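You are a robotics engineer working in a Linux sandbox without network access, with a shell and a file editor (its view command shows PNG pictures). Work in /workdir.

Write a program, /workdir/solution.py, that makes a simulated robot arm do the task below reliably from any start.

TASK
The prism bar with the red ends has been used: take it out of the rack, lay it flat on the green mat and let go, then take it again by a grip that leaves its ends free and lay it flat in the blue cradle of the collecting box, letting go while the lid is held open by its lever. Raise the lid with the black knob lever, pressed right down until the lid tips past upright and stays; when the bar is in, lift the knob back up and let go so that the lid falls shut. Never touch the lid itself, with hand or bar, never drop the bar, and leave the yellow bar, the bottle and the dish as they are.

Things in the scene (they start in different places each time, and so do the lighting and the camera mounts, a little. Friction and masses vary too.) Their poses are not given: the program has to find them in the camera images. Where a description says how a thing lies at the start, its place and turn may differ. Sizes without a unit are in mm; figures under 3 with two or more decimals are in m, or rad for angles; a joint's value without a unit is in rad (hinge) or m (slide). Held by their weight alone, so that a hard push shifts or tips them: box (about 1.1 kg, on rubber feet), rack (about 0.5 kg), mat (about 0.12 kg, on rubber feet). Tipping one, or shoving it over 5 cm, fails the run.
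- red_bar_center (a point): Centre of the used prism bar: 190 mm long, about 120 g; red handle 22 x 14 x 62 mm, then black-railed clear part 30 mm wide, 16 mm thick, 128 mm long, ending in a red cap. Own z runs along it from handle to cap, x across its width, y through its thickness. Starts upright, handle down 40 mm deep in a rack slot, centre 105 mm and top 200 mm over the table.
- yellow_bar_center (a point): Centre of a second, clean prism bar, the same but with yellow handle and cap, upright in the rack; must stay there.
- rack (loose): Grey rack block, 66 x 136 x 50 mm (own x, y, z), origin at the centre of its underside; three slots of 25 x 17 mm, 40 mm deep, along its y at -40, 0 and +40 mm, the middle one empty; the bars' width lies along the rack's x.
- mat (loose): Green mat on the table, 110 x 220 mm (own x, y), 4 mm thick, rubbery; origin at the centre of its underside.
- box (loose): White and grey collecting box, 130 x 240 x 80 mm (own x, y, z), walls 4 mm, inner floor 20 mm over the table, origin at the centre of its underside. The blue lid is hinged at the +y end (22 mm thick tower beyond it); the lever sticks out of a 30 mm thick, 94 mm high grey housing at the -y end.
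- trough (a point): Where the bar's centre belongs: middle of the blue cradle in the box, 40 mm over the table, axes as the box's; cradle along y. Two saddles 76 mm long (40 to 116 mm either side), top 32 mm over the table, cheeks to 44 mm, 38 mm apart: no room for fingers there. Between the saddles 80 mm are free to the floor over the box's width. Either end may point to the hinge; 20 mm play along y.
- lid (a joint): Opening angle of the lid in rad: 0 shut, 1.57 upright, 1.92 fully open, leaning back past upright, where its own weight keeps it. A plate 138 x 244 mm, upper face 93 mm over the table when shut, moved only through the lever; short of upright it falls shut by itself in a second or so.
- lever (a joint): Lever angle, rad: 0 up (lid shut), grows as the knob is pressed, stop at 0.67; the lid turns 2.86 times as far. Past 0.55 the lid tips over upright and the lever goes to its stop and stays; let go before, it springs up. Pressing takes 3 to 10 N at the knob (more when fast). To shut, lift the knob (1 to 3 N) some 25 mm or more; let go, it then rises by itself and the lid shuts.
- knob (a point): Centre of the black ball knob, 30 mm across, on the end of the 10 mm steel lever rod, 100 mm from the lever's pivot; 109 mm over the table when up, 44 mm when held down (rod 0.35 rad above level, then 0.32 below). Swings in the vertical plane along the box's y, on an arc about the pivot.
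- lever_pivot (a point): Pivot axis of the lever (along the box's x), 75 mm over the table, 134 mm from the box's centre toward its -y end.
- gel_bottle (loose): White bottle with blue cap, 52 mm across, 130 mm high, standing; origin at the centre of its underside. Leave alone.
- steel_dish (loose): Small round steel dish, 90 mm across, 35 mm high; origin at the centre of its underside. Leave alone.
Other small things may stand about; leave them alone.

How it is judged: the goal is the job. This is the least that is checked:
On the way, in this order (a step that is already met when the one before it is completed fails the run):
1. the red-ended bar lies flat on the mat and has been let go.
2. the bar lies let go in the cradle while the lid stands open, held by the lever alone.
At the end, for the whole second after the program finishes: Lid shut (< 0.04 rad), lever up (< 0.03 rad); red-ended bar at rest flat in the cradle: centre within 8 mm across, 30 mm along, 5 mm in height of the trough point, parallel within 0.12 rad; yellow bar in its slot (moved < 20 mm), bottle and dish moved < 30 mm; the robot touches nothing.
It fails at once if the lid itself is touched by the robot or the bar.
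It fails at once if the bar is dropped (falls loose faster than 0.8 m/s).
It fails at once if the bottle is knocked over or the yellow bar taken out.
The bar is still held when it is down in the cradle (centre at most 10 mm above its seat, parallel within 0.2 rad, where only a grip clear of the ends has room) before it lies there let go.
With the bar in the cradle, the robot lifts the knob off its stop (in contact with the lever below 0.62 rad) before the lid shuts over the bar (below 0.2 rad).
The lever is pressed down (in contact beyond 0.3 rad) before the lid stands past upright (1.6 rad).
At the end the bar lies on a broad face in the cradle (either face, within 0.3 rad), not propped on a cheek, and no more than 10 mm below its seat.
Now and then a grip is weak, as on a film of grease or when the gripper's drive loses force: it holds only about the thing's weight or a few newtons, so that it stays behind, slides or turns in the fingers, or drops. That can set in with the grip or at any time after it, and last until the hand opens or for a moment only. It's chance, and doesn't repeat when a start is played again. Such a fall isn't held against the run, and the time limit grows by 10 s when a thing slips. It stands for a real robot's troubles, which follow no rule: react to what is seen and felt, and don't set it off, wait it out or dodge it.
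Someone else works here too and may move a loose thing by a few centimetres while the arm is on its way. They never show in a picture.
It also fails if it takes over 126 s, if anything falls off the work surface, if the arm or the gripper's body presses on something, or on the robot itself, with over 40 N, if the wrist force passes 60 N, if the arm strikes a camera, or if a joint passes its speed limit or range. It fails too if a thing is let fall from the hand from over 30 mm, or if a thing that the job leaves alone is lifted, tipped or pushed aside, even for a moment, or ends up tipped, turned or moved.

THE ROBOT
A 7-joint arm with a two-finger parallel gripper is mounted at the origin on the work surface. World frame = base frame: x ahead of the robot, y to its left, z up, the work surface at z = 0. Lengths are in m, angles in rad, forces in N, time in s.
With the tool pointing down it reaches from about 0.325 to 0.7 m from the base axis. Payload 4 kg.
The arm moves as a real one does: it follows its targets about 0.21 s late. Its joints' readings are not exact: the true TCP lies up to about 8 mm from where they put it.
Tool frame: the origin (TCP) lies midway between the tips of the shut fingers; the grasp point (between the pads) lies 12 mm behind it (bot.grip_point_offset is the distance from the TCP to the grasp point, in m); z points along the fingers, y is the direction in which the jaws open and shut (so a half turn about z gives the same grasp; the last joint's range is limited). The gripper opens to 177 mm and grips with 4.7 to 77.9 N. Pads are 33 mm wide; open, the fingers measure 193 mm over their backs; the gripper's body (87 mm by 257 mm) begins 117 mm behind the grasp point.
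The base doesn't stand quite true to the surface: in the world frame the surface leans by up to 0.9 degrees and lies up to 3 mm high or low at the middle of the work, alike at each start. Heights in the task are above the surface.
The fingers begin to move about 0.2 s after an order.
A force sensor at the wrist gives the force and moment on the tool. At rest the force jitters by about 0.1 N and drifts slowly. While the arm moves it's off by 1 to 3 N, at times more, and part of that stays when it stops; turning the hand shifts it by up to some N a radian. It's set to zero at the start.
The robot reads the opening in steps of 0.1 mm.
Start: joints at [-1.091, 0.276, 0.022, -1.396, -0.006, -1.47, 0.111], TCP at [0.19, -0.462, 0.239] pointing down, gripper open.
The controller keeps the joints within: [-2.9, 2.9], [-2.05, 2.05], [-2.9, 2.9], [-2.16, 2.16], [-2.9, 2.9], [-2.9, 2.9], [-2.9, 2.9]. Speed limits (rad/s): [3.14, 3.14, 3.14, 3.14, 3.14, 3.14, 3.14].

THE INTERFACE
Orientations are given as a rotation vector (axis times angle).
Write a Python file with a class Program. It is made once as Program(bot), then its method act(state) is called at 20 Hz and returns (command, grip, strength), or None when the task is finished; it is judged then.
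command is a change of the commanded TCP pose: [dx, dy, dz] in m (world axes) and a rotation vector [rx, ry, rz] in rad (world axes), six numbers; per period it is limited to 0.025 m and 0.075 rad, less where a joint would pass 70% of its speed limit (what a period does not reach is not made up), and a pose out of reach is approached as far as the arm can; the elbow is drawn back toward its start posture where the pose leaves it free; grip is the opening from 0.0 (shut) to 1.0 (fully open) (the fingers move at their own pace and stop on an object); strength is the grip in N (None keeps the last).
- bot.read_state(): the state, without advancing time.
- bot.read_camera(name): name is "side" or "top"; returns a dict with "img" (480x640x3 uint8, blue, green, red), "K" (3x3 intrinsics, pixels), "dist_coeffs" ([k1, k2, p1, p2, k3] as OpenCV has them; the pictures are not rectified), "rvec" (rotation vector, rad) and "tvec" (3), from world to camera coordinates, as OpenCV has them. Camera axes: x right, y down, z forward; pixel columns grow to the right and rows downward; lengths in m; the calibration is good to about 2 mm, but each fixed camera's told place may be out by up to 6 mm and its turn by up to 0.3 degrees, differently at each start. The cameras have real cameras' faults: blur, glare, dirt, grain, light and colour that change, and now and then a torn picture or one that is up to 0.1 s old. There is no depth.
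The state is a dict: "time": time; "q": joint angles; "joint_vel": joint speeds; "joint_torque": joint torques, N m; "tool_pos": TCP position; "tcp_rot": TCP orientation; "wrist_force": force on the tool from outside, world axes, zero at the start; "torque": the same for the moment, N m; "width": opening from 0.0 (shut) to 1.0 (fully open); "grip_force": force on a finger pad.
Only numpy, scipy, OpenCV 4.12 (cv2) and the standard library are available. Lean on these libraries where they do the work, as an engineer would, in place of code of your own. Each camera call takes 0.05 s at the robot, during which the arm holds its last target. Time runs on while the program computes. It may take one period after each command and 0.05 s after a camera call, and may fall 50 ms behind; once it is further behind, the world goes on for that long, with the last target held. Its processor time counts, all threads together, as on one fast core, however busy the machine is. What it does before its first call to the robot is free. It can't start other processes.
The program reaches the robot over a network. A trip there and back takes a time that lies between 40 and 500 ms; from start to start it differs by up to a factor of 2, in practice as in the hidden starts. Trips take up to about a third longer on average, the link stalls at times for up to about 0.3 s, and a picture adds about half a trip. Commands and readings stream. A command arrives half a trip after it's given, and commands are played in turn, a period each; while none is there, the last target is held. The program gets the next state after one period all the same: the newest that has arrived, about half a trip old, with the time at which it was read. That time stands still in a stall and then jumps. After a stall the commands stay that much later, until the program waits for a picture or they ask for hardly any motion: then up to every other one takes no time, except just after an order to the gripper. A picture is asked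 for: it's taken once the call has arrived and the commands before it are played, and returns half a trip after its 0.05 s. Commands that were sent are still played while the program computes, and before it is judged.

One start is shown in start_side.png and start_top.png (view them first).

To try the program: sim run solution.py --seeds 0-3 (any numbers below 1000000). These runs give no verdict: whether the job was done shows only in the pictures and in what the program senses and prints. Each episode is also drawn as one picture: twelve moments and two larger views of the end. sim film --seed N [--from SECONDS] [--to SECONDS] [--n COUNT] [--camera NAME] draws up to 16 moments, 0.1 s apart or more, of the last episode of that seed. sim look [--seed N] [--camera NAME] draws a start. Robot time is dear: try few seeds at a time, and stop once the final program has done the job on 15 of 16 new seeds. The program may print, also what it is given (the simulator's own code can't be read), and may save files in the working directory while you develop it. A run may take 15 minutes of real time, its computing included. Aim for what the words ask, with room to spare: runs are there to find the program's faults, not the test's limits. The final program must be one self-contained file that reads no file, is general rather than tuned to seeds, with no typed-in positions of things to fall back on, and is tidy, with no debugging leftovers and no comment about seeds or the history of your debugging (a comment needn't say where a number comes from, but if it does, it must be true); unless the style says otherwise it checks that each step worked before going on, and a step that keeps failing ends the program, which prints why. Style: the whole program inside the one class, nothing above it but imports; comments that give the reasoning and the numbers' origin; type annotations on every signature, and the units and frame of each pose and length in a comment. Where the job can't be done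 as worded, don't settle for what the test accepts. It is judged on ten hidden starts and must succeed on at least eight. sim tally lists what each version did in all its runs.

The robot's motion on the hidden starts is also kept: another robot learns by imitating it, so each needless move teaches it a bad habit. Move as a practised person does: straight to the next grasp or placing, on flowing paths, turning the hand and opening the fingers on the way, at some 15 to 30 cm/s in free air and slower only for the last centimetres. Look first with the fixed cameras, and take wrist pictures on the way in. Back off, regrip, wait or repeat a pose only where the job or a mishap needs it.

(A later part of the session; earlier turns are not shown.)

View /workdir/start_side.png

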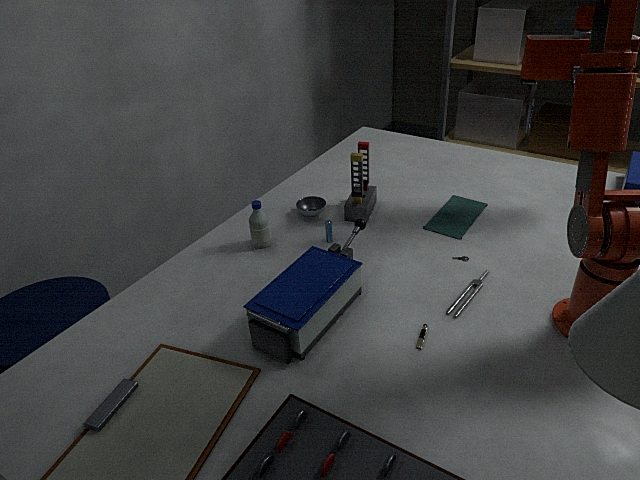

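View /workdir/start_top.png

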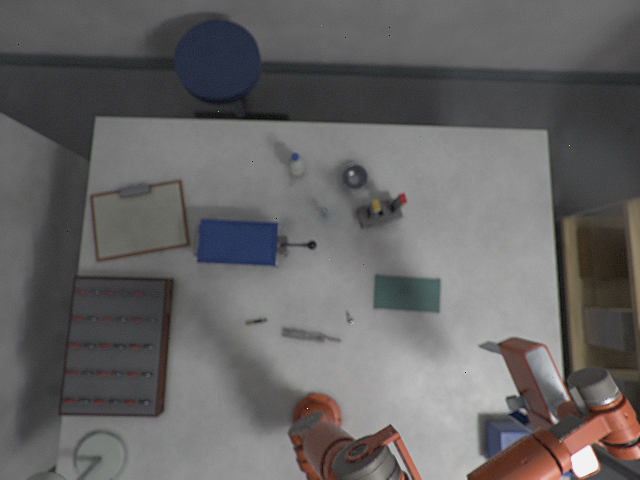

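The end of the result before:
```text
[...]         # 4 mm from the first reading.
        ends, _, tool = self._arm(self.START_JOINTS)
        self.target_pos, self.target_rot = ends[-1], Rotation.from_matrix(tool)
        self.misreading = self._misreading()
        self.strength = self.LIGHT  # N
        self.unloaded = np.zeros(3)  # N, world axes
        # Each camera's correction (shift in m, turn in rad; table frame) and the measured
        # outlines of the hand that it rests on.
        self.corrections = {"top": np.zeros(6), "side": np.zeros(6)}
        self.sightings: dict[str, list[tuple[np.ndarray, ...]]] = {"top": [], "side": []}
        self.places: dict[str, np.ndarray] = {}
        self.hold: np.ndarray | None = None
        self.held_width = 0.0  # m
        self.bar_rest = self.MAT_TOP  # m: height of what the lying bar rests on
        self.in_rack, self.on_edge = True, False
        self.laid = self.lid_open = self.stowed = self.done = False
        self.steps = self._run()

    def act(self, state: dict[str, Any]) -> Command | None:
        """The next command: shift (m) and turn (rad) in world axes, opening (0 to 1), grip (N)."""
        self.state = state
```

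```bash
cd /workdir && sim run solution.py --seeds 100-103
```

```text
seed 100: ran (38.23 s, 0.58 s of it while the program computed)
  peaks (forces smoothed over 0.04 s; joint_speed as a share of its limit): {'wrist_N': 8.09, 'joint_speed': 0.48}
  printed:
    Done: the bar lies in the cradle and the lid is shut.
seed 101: ran (39.14 s, 0.61 s of it while the program computed)
  peaks (forces smoothed over 0.04 s; joint_speed as a share of its limit): {'wrist_N': 10.68, 'joint_speed': 0.47}
  printed:
    Done: the bar lies in the cradle and the lid is shut.
seed 102: ran (40.33 s, 0.38 s of it while the program computed)
  peaks (forces smoothed over 0.04 s; joint_speed as a share of its limit): {'wrist_N': 12.4, 'joint_speed': 0.45}; upsets: ['mat was moved 26 mm at 2.2 s']
  printed:
    Done: the bar lies in the cradle and the lid is shut.
seed 103: ran (40.23 s, 0.44 s of it while the program computed)
  peaks (forces smoothed over 0.04 s; joint_speed as a share of its limit): {'wrist_N': 11.37, 'joint_speed': 0.35}; upsets: ['mat was moved 18 mm at 2.1 s']
  printed:
    Done: the bar lies in the cradle and the lid is shut.
seed 100 drawn, picture: /workdir/pics/film_60_100.png
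seed 101 drawn, picture: /workdir/pics/film_60_101.png
seed 102 drawn, picture: /workdir/pics/film_60_102.png
seed 103 drawn, picture: /workdir/pics/film_60_103.png
4 run
```

View /workdir/pics/film_60_100.png

View /workdir/pics/film_60_102.png

```bash
cd /workdir && sim run solution.py --seeds 104-109
```

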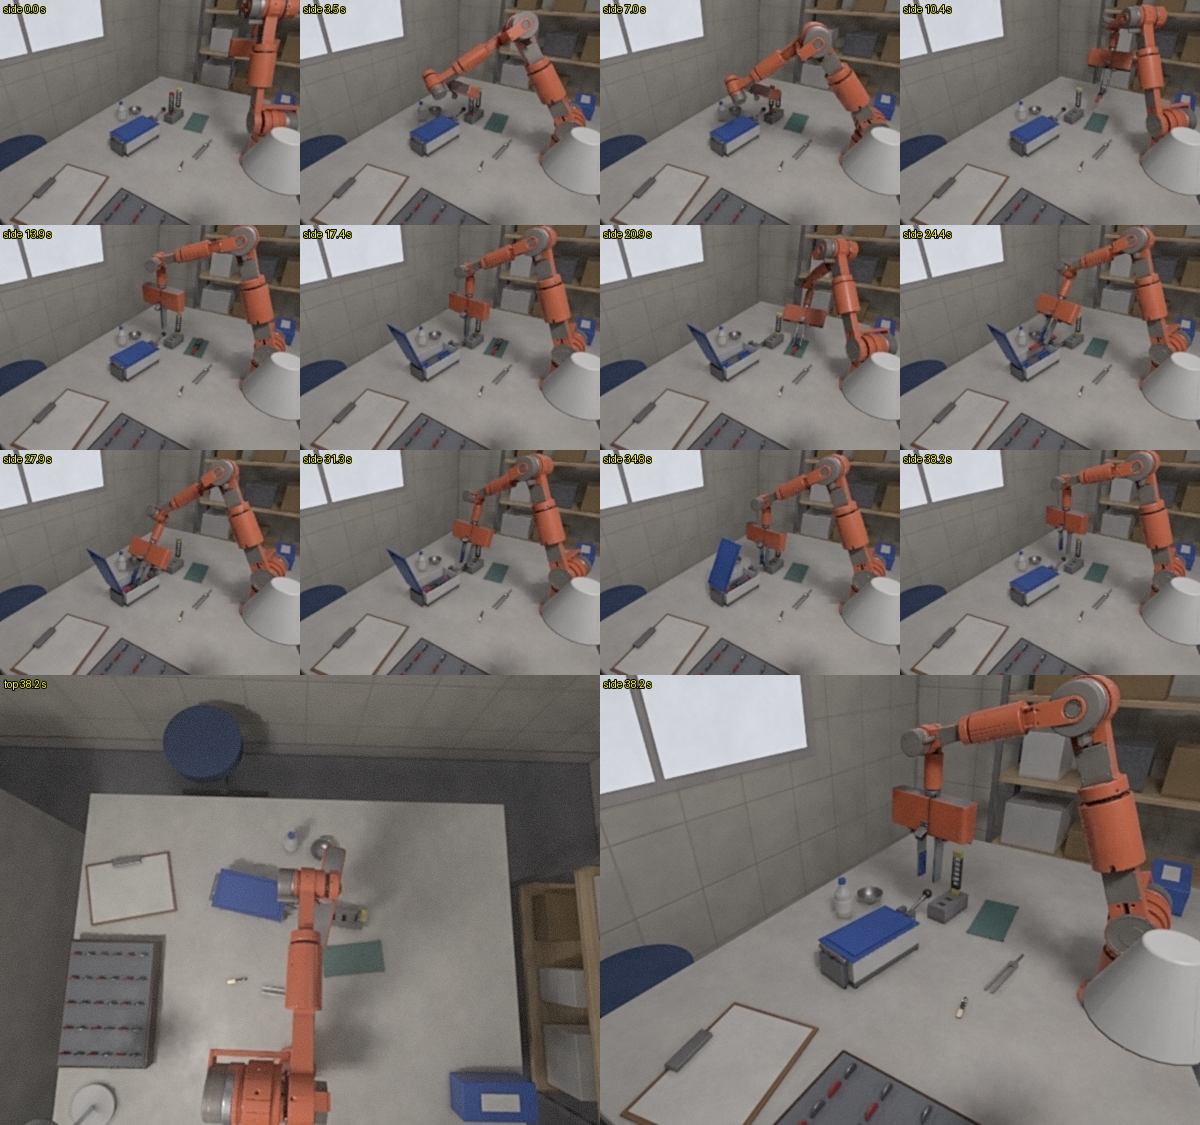

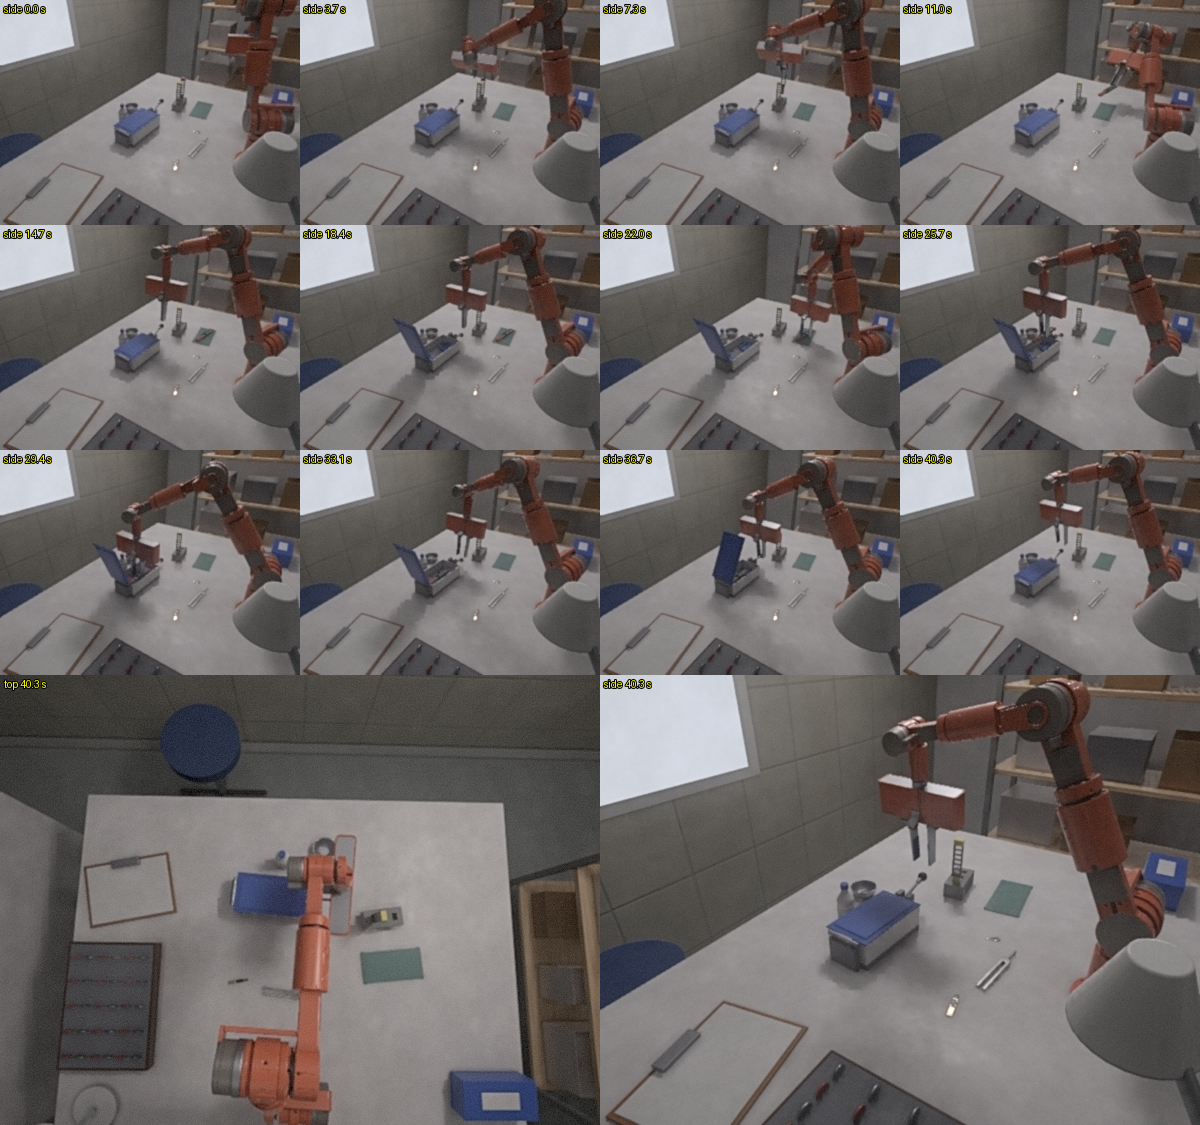

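```text
seed 104: ran (38.59 s, 0.65 s of it while the program computed)
  peaks (forces smoothed over 0.04 s; joint_speed as a share of its limit): {'wrist_N': 8.99, 'joint_speed': 0.45}
  printed:
    Done: the bar lies in the cradle and the lid is shut.
seed 105: ran (38.02 s, 0.57 s of it while the program computed)
  peaks (forces smoothed over 0.04 s; joint_speed as a share of its limit): {'wrist_N': 10.75, 'joint_speed': 0.42}; upsets: ['mat was moved 29 mm at 10.2 s']
  printed:
    Done: the bar lies in the cradle and the lid is shut.
seed 106: ran (39.51 s, 0.53 s of it while the program computed)
  peaks (forces smoothed over 0.04 s; joint_speed as a share of its limit): {'wrist_N': 10.85, 'joint_speed': 0.47}
  printed:
    Done: the bar lies in the cradle and the lid is shut.
seed 107: ran (37.53 s, 0.28 s of it while the program computed)
  peaks (forces smoothed over 0.04 s; joint_speed as a share of its limit): {'wrist_N': 11.51, 'joint_speed': 0.36}
  printed:
    Done: the bar lies in the cradle and the lid is shut.
seed 108: ran (39.2 s, 0.47 s of it while the program computed)
  peaks (forces smoothed over 0.04 s; joint_speed as a share of its limit): {'wrist_N': 8.63, 'joint_speed': 0.36}; upsets: ['mat was moved 27 mm at 2.0 s']
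  printed:
    Done: the bar lies in the cradle and the lid is shut.
seed 109: ran (40.27 s, 0.59 s of it while the program computed)
  peaks (forces smoothed over 0.04 s; joint_speed as a share of its limit): {'wrist_N': 10.24, 'joint_speed': 0.48}
  printed:
    Done: the bar lies in the cradle and the lid is shut.
seed 104 drawn, picture: /workdir/pics/film_66_104.png
seed 105 drawn, picture: /workdir/pics/film_66_105.png
seed 106 drawn, picture: /workdir/pics/film_66_106.png
seed 107 drawn, picture: /workdir/pics/film_66_107.png
seed 108 drawn, picture: /workdir/pics/film_66_108.png
seed 109 drawn, picture: /workdir/pics/film_66_109.png
6 run
```

```bash
cd /workdir && sim film --seed 105 --from 9.5 --to 18.5 --n 6 --camera top; sim run solution.py --seeds 110-115
```

View /workdir/pics/film_66_105.png

```text
picture: /workdir/pics/part_4_105.png
seed 110: ran (40.18 s, 0.53 s of it while the program computed)
  peaks (forces smoothed over 0.04 s; joint_speed as a share of its limit): {'wrist_N': 9.8, 'joint_speed': 0.48}
  printed:
    Done: the bar lies in the cradle and the lid is shut.
seed 111: ran (38.45 s, 0.7 s of it while the program computed)
  peaks (forces smoothed over 0.04 s; joint_speed as a share of its limit): {'wrist_N': 10.4, 'joint_speed': 0.49}
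  printed:
    Done: the bar lies in the cradle and the lid is shut.
seed 112: ran (41.93 s, 0.65 s of it while the program computed)
  peaks (forces smoothed over 0.04 s; joint_speed as a share of its limit): {'wrist_N': 9.98, 'joint_speed': 0.39}
  printed:
    Done: the bar lies in the cradle and the lid is shut.
seed 113: stopped at 34.80 s: the arm or the gripper's body pressed on something with over 40 N (gripper body/arm wrist3 on yellow_bar_c1) (34.8 s, 0.58 s of it while the program computed)
  peaks (forces smoothed over 0.04 s; joint_speed as a share of its limit): {'wrist_N': 54.92, 'joint_speed': 0.49}
seed 114: ran (37.07 s, 0.54 s of it while the program computed)
  peaks (forces smoothed over 0.04 s; joint_speed as a share of its limit): {'wrist_N': 11.57, 'joint_speed': 0.42}
  printed:
    Done: the bar lies in the cradle and the lid is shut.
seed 115: ran (39.17 s, 0.75 s of it while the program computed)
  peaks (forces smoothed over 0.04 s; joint_speed as a share of its limit): {'wrist_N': 9.91, 'joint_speed': 0.49}
  printed:
    Done: the bar lies in the cradle and the lid is shut.
seed 110 drawn, picture: /workdir/pics/film_72_110.png
seed 111 drawn, picture: /workdir/pics/film_72_111.png
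seed 112 drawn, picture: /workdir/pics/film_72_112.png
seed 113 drawn, picture: /workdir/pics/film_72_113.png
seed 114 drawn, picture: /workdir/pics/film_72_114.png
seed 115 drawn, picture: /workdir/pics/film_72_115.png
6 run
```

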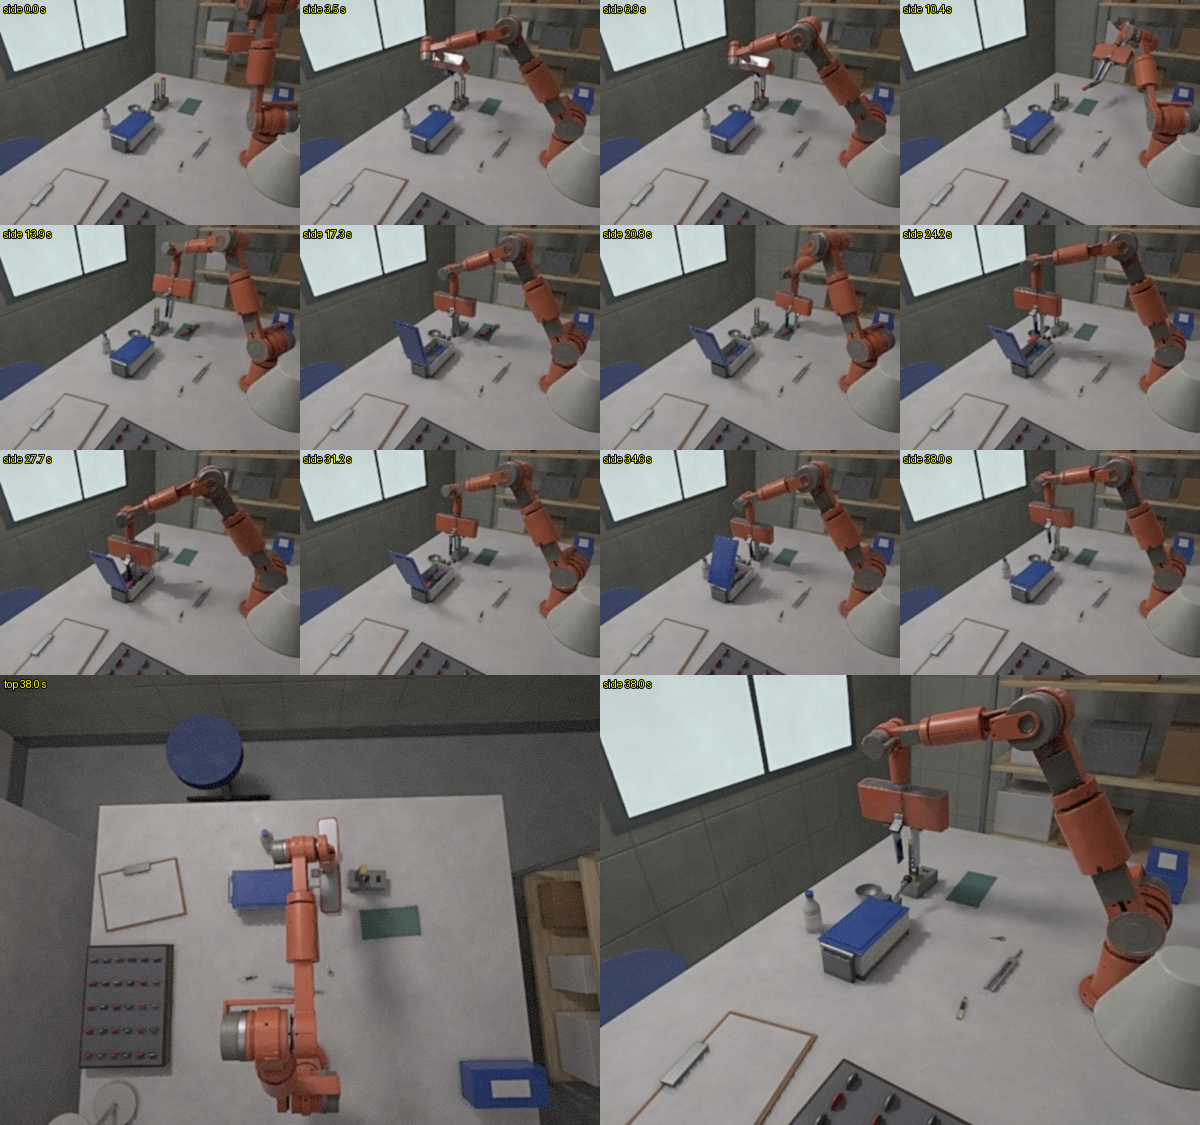

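View /workdir/pics/film_72_113.png

View /workdir/pics/part_4_105.png

```bash
cd /workdir && sim tally | tail -8; sim film --seed 113 --from 32.3 --to 34.8 --n 6 --camera side;  sim film --seed 113 --from 0 --to 34.8 --n 6 --camera top
```

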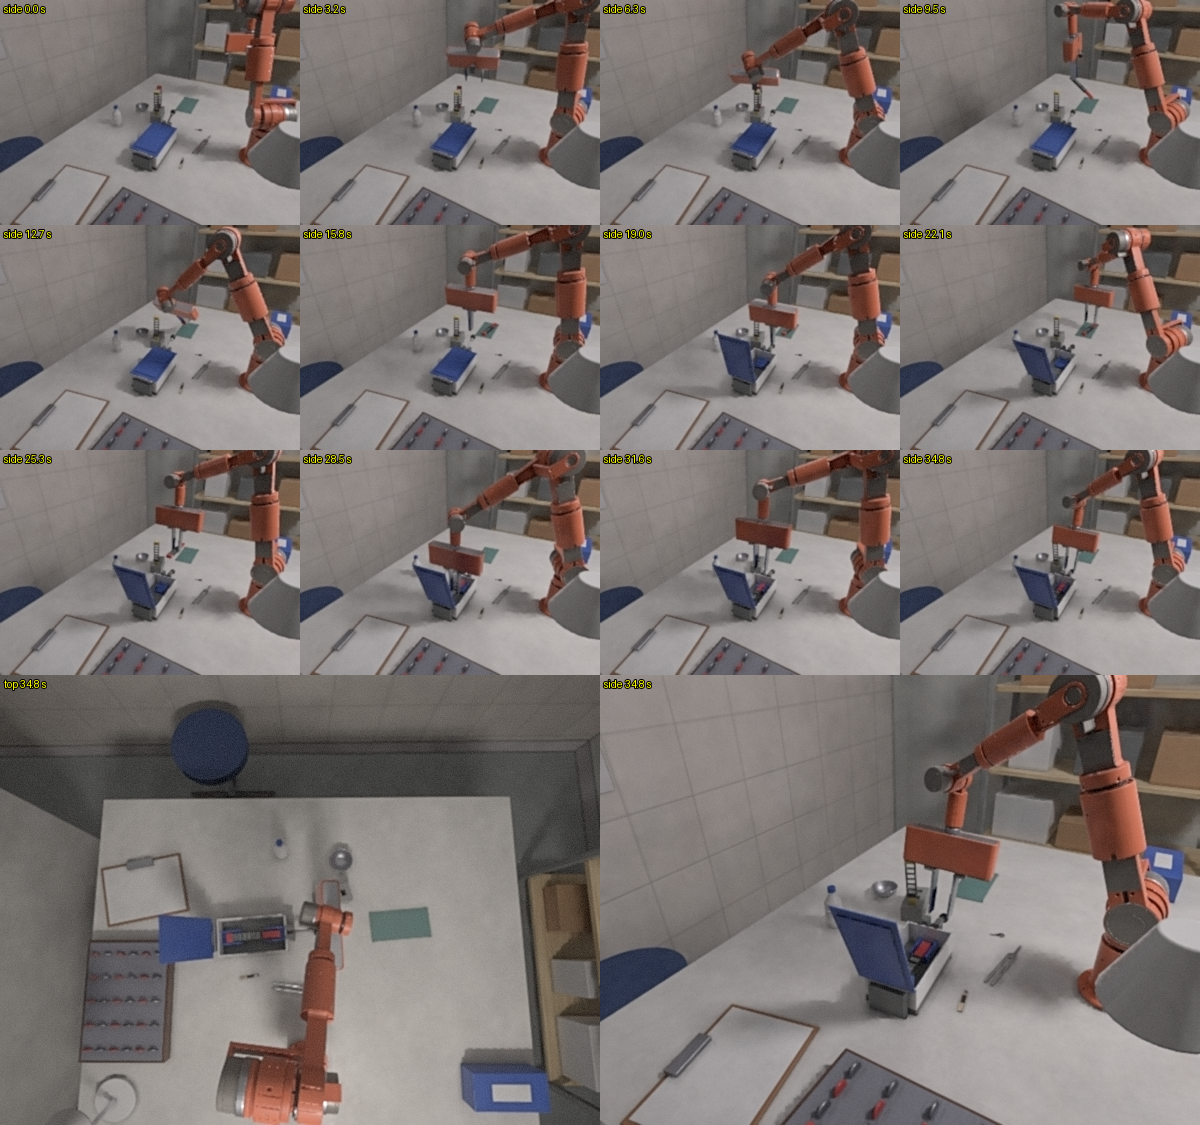

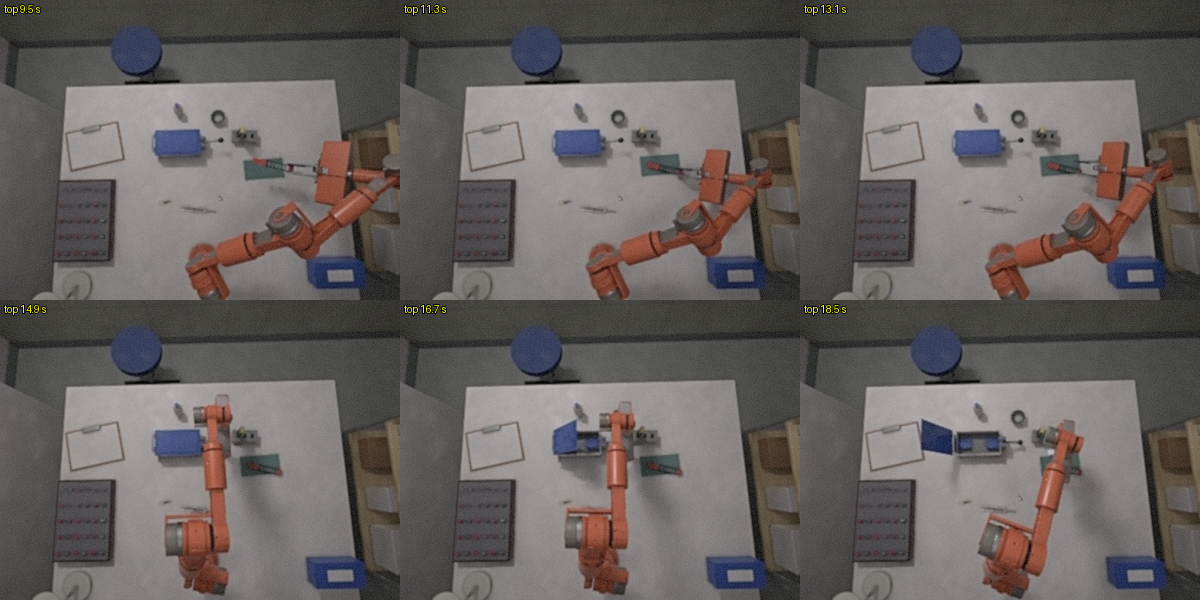

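```text
version 10, dev/wrapped.py: 1 runs, on seeds 22; peak wrist force 29 N, highest fall 0 mm, largest shift of a thing to be left alone 0 mm
version 11, dev/wrapped.py: 1 runs, on seeds 23; peak wrist force 12 N, highest fall 0 mm, largest shift of a thing to be left alone 0 mm
version 12, dev/wrapped.py: 1 runs, on seeds 5; peak wrist force 8 N, highest fall 124 mm, largest shift of a thing to be left alone 0 mm
version 13, dev/wrapped.py: 1 runs, on seeds 5; peak wrist force 6 N, highest fall 0 mm, largest shift of a thing to be left alone 1 mm
version 14, dev/wrapped.py: 1 runs, on seeds 23; peak wrist force 11 N, highest fall 138 mm, largest shift of a thing to be left alone 0 mm
version 15, dev/wrapped.py: 1 runs, on seeds 6; peak wrist force 4 N, highest fall 0 mm, largest shift of a thing to be left alone 191 mm
version 16, dev/wrapped.py: 1 runs, on seeds 6; peak wrist force 9 N, highest fall 2 mm, largest shift of a thing to be left alone 0 mm
version 17, solution.py as it stands: 16 runs, on seeds 100-115; peak wrist force 55 N, highest fall 1 mm, largest shift of a thing to be left alone 13 mm
picture: /workdir/pics/part_5_113.png
picture: /workdir/pics/part_6_113.png
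```

```bash
cd /workdir && sim tally --help 2>&1 | head -12; python3 - <<'E'
import cv2,glob,numpy as np,subprocess,re
T=dict(zip(range(100,116),[38.23,39.14,40.33,40.23,38.59,38.02,39.51,37.53,39.2,40.27,40.18,38.45,41.93,34.8,37.07,39.17]))
o=subprocess.run(f'sim film --seed 100 --from 0 --to 38.2 --n 2 --camera side',shell=True,capture_output=True,text=True).stdout
print(o,cv2.imread(o.split()[-1]).shape)
E
```

```text
usage: sim tally [-h] [program]

positional arguments:
  program

options:
  -h, --help  show this help message and exit
picture: /workdir/pics/part_7_100.png
 (450, 1200, 3)
```

```bash
cd /workdir && python3 - <<'E'
import cv2,numpy as np,subprocess
T=dict(zip(range(100,116),[38.23,39.14,40.33,40.23,38.59,38.02,39.51,37.53,39.2,40.27,40.18,38.45,41.93,34.8,37.07,39.17]))
A=[];B=[]
def film(s,a,b,cam):
    o=subprocess.run(f'sim film --seed {s} --from {a} --to {b} --n 2 --camera {cam}',shell=True,capture_output=True,text=True).stdout
    im=cv2.imread(o.split()[-1]);return im[:,:600],im[:,600:]
for s,t in T.items():
    a,b=film(s,0,t-.03,'side');g=lambda x:cv2.cvtColor(x,cv2.COLOR_BGR2GRAY)
    c=cv2.resize(np.dstack([g(a),g(b),g(a)])[150:360,190:440],None,fx=1.9,fy=1.9,interpolation=cv2.INTER_CUBIC)
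    cv2.putText(c,str(s),(5,20),0,.7,(0,255,255),2);A.append(c)
    a,b=film(s,t-(22.5 if s!=113 else 16),t-(6.5 if s!=113 else .1),'top')
    c=np.vstack([a[190:320,290:490],b[160:290,150:350]]);c=cv2.resize(c,None,fx=1.2,fy=1.2,interpolation=cv2.INTER_CUBIC)
    cv2.putText(c,str(s),(5,20),0,.7,(0,255,255),2);B.append(c)
cv2.imwrite('m.png',np.vstack([np.hstack(A[i:i+4]) for i in range(0,16,4)]))
cv2.imwrite('m2.png',np.vstack([np.hstack(B[i:i+8]) for i in range(0,16,8)]))
E
```

View /workdir/m.png

View /workdir/m2.png

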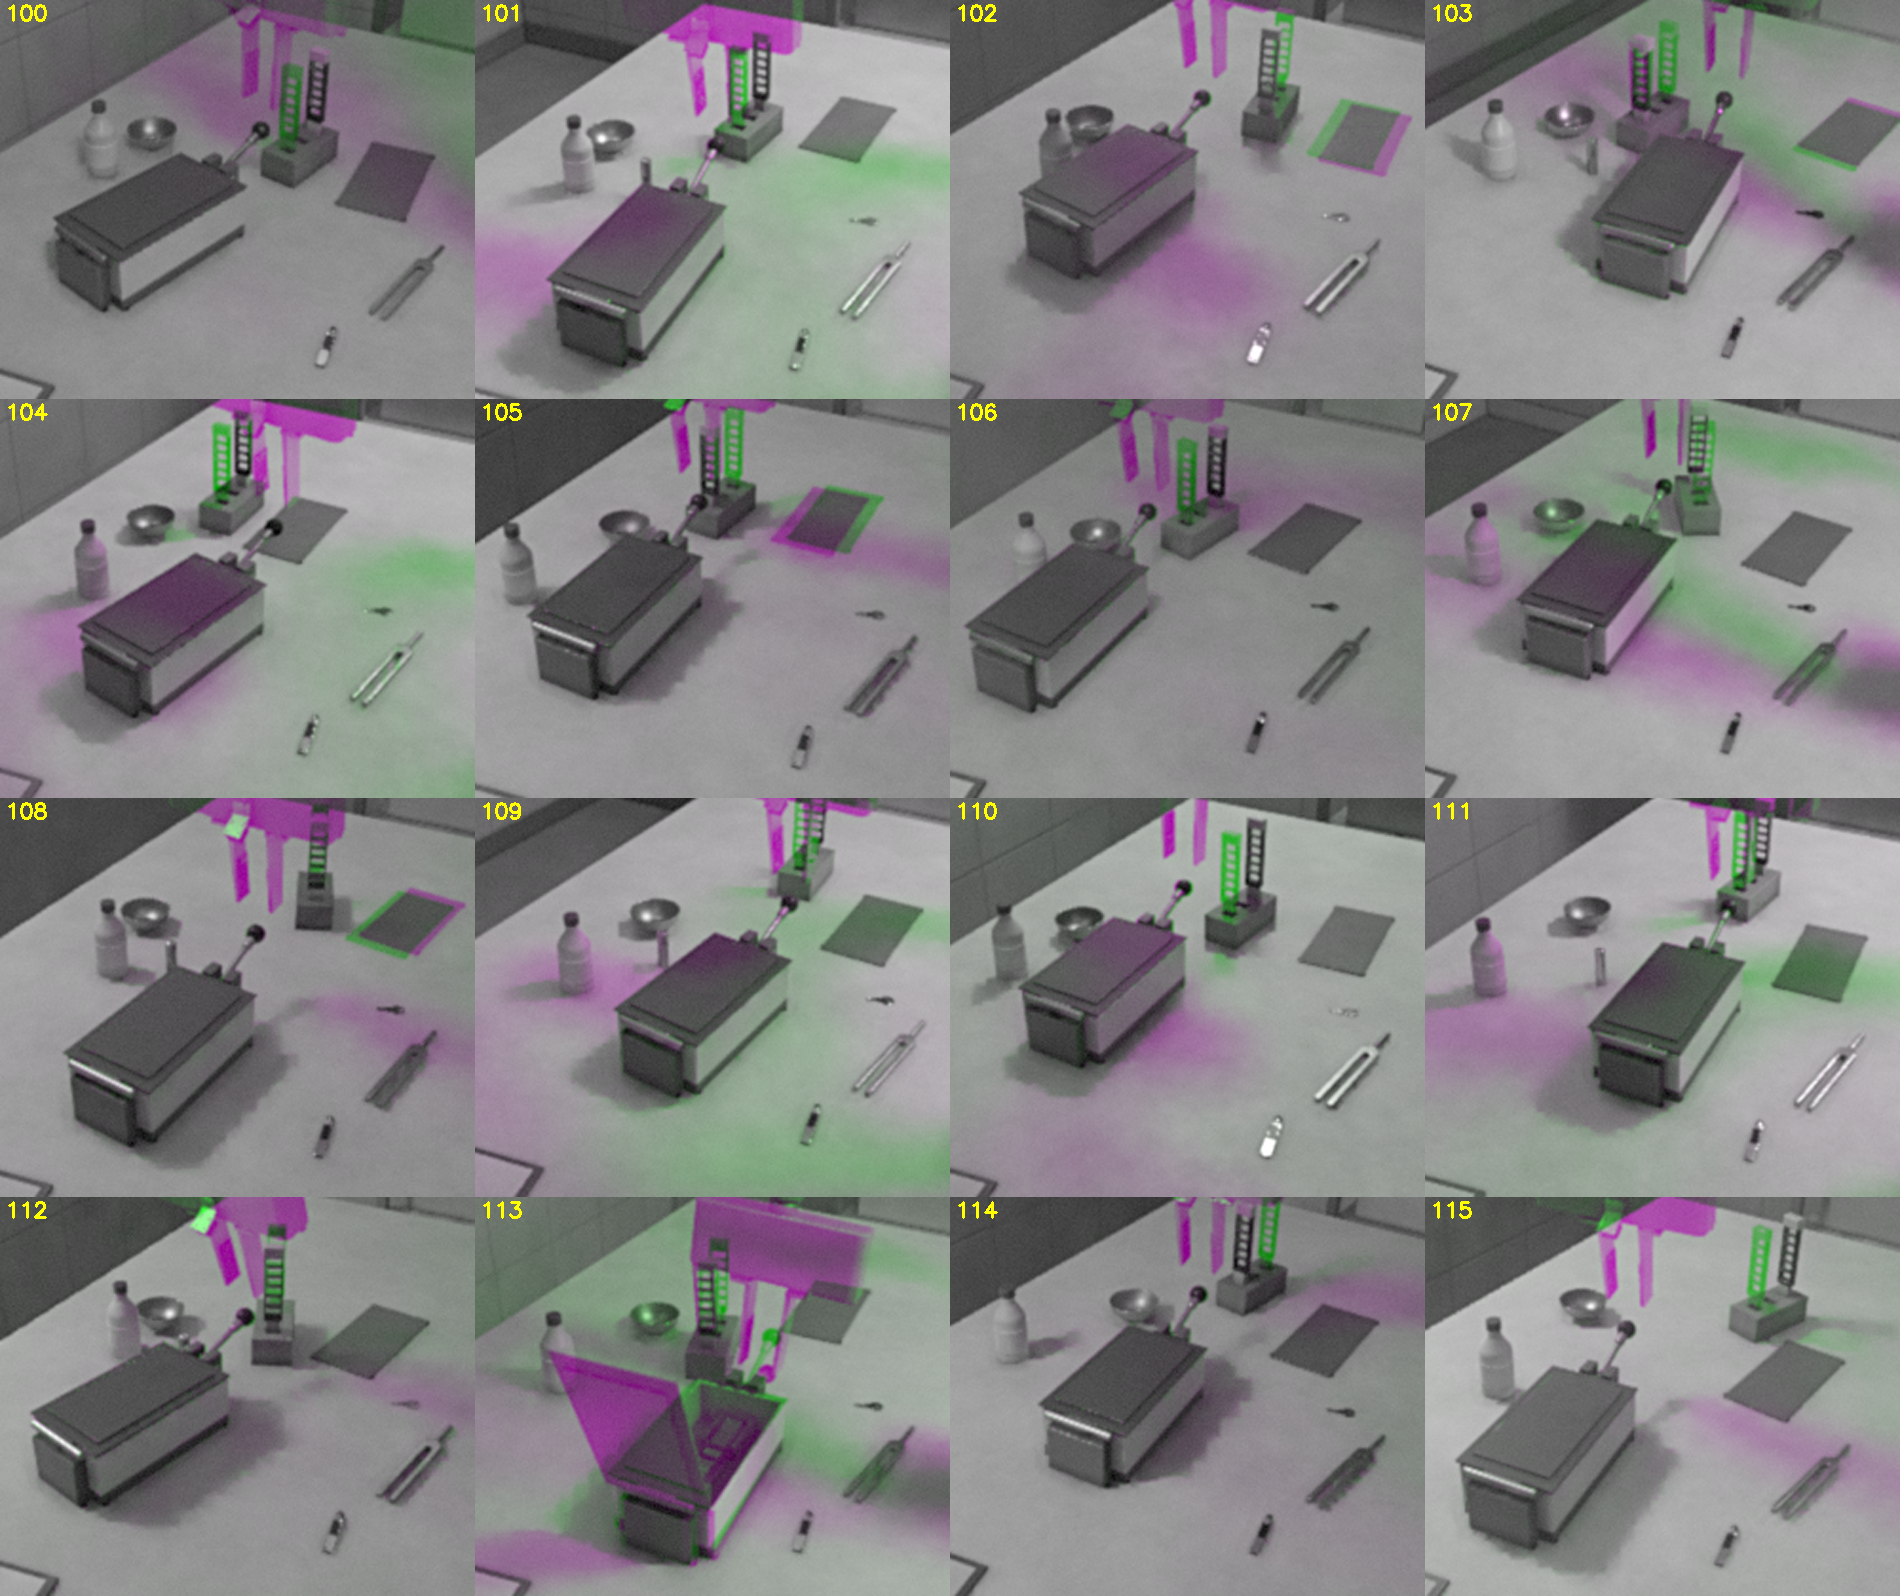

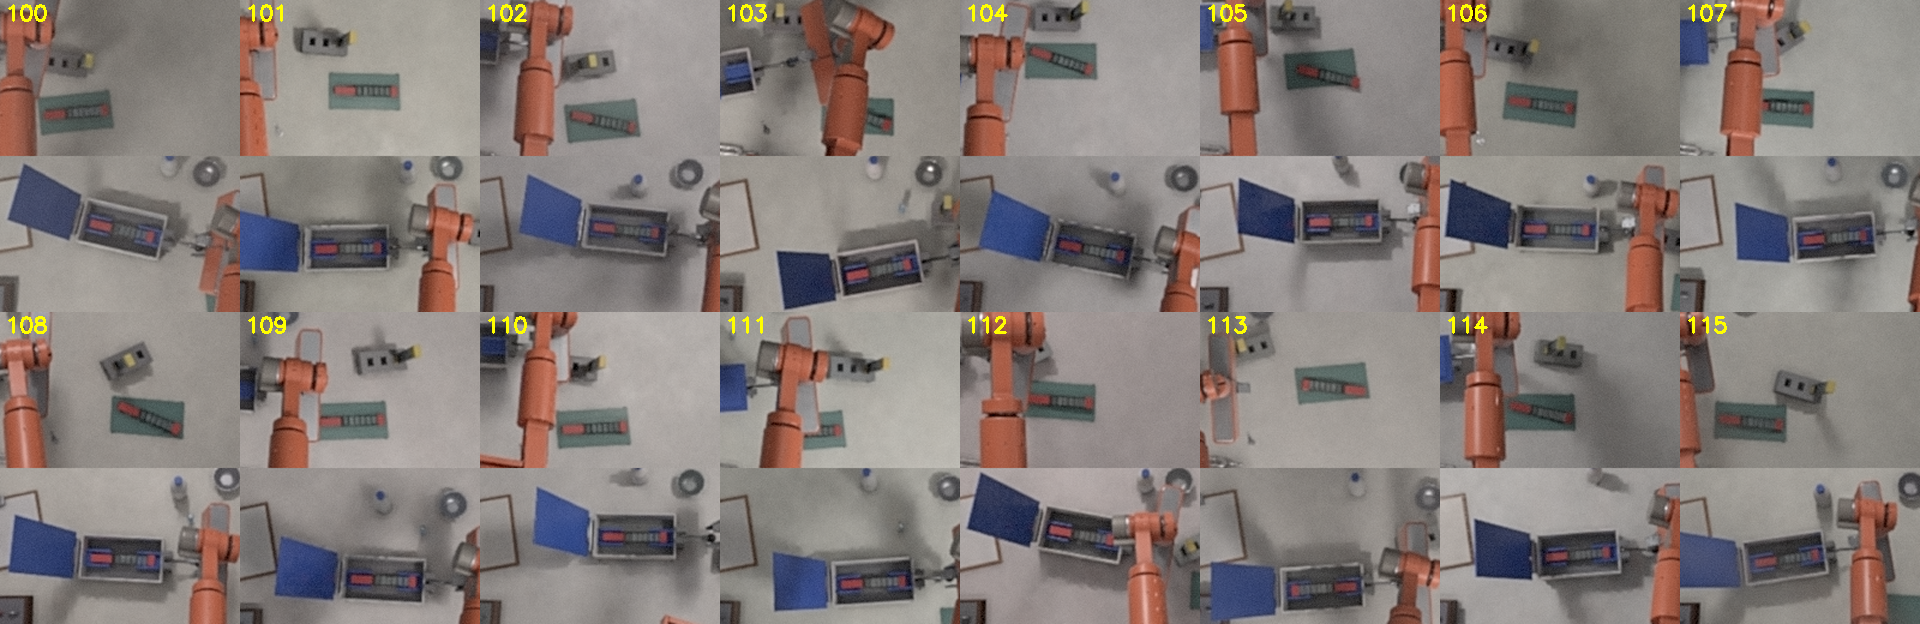

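```bash
cd /workdir && python3 - <<'E'
import cv2,numpy as np,subprocess
def film(s,a,b,cam):
    o=subprocess.run(f'sim film --seed {s} --from {a} --to {b} --n 2 --camera {cam}',shell=True,capture_output=True,text=True).stdout
    im=cv2.imread(o.split()[-1]);return im[:,:600],im[:,600:]
A=[];g=lambda x:cv2.cvtColor(x,cv2.COLOR_BGR2GRAY)
for a,b in[(0,16.5),(16.5,18.5),(18.5,22),(22,31.5),(31.5,34.3),(34.3,34.77)]:
    x,y=film(113,a,b,'side');c=cv2.resize(np.dstack([g(x),g(y),g(x)])[140:360,220:420],None,fx=2.6,fy=2.6,interpolation=cv2.INTER_CUBIC)
    cv2.putText(c,f'{a}-{b}',(5,20),0,.7,(0,255,255),2);A.append(c)
cv2.imwrite('m.png',np.vstack([np.hstack(A[:3]),np.hstack(A[3:])]))
E
```

View /workdir/m.png

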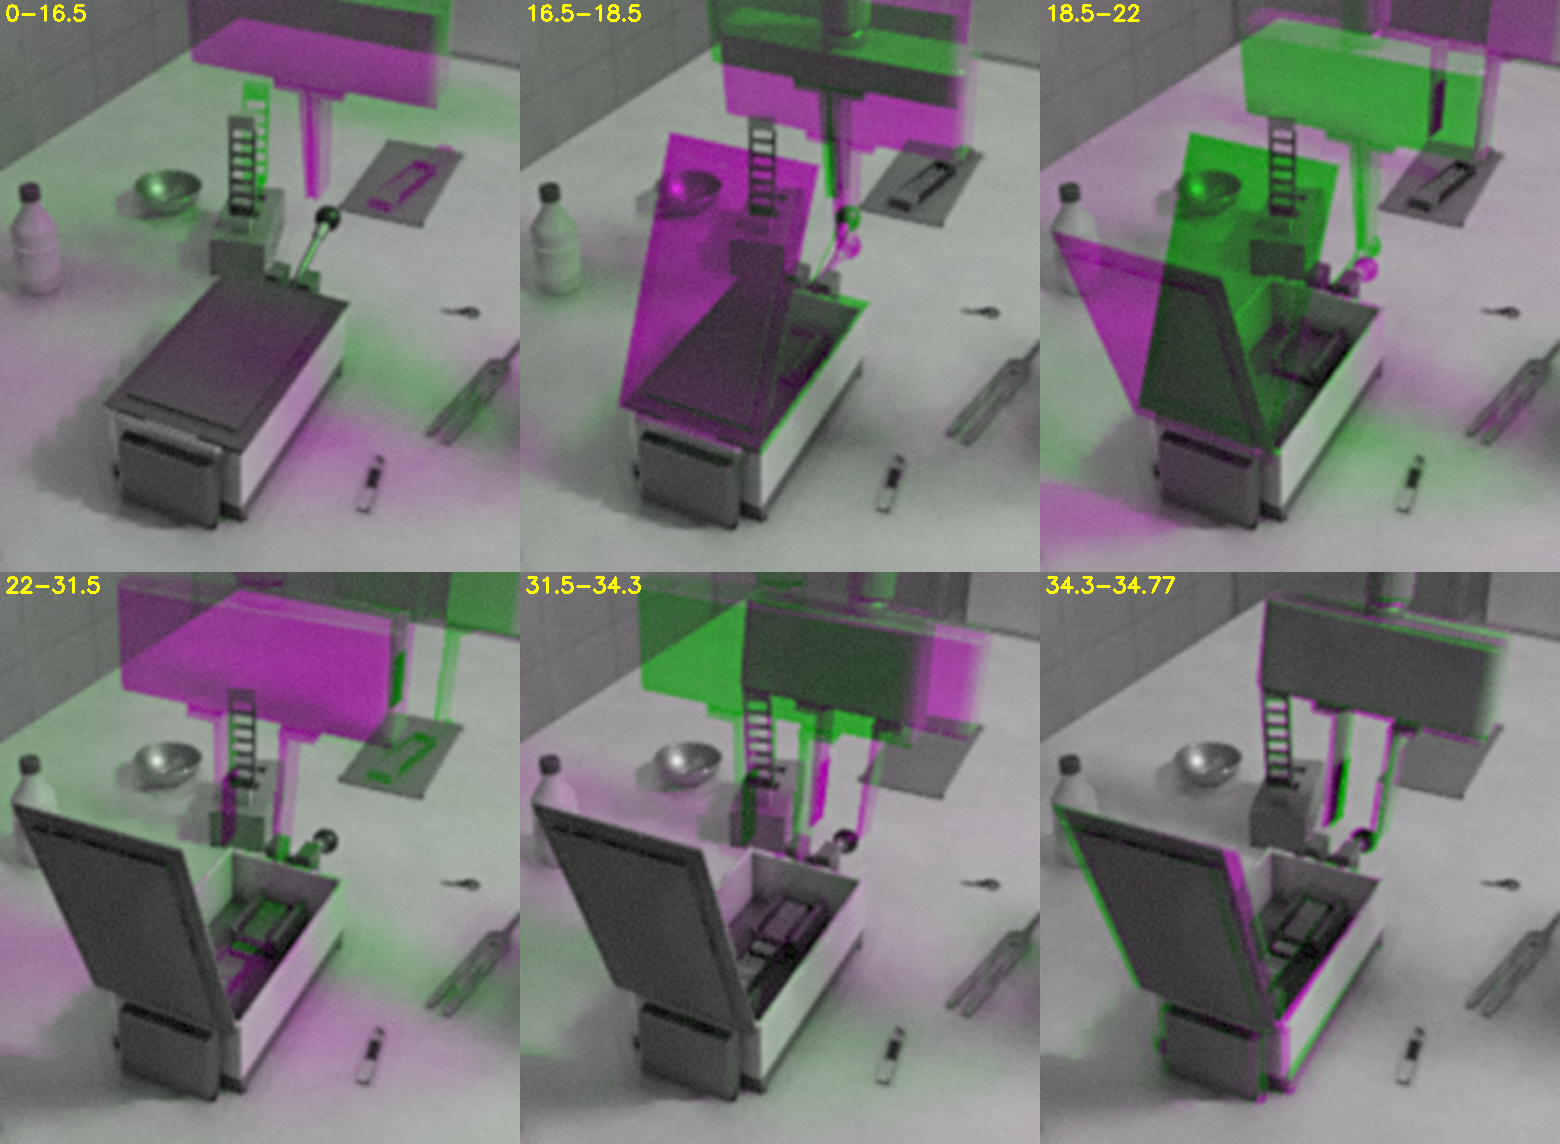

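```bash
cd /workdir && sim tally; grep -n -i -E "seed|debug|TODO|open\(|pickle" solution.py
```

```text
versions 1-5: 32 runs
version 6, dev/wrapped.py: 4 runs, on seeds 3-4,10-11; peak wrist force 27 N, highest fall 0 mm, largest shift of a thing to be left alone 0 mm
version 7, dev/wrapped.py: 8 runs, on seeds 12-19; peak wrist force 61 N, highest fall 1 mm, largest shift of a thing to be left alone 481 mm
version 8, dev/wrapped.py: 4 runs, on seeds 12-14,16; peak wrist force 16 N, highest fall 1 mm, largest shift of a thing to be left alone 1 mm
version 9, dev/wrapped.py: 1 runs, on seeds 20; peak wrist force 10 N, highest fall 20 mm, largest shift of a thing to be left alone 0 mm
version 10, dev/wrapped.py: 1 runs, on seeds 22; peak wrist force 29 N, highest fall 0 mm, largest shift of a thing to be left alone 0 mm
version 11, dev/wrapped.py: 1 runs, on seeds 23; peak wrist force 12 N, highest fall 0 mm, largest shift of a thing to be left alone 0 mm
version 12, dev/wrapped.py: 1 runs, on seeds 5; peak wrist force 8 N, highest fall 124 mm, largest shift of a thing to be left alone 0 mm
version 13, dev/wrapped.py: 1 runs, on seeds 5; peak wrist force 6 N, highest fall 0 mm, largest shift of a thing to be left alone 1 mm
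version 14, dev/wrapped.py: 1 runs, on seeds 23; peak wrist force 11 N, highest fall 138 mm, largest shift of a thing to be left alone 0 mm
version 15, dev/wrapped.py: 1 runs, on seeds 6; peak wrist force 4 N, highest fall 0 mm, largest shift of a thing to be left alone 191 mm
version 16, dev/wrapped.py: 1 runs, on seeds 6; peak wrist force 9 N, highest fall 2 mm, largest shift of a thing to be left alone 0 mm
version 17, solution.py as it stands: 16 runs, on seeds 100-115; peak wrist force 55 N, highest fall 1 mm, largest shift of a thing to be left alone 13 mm
```

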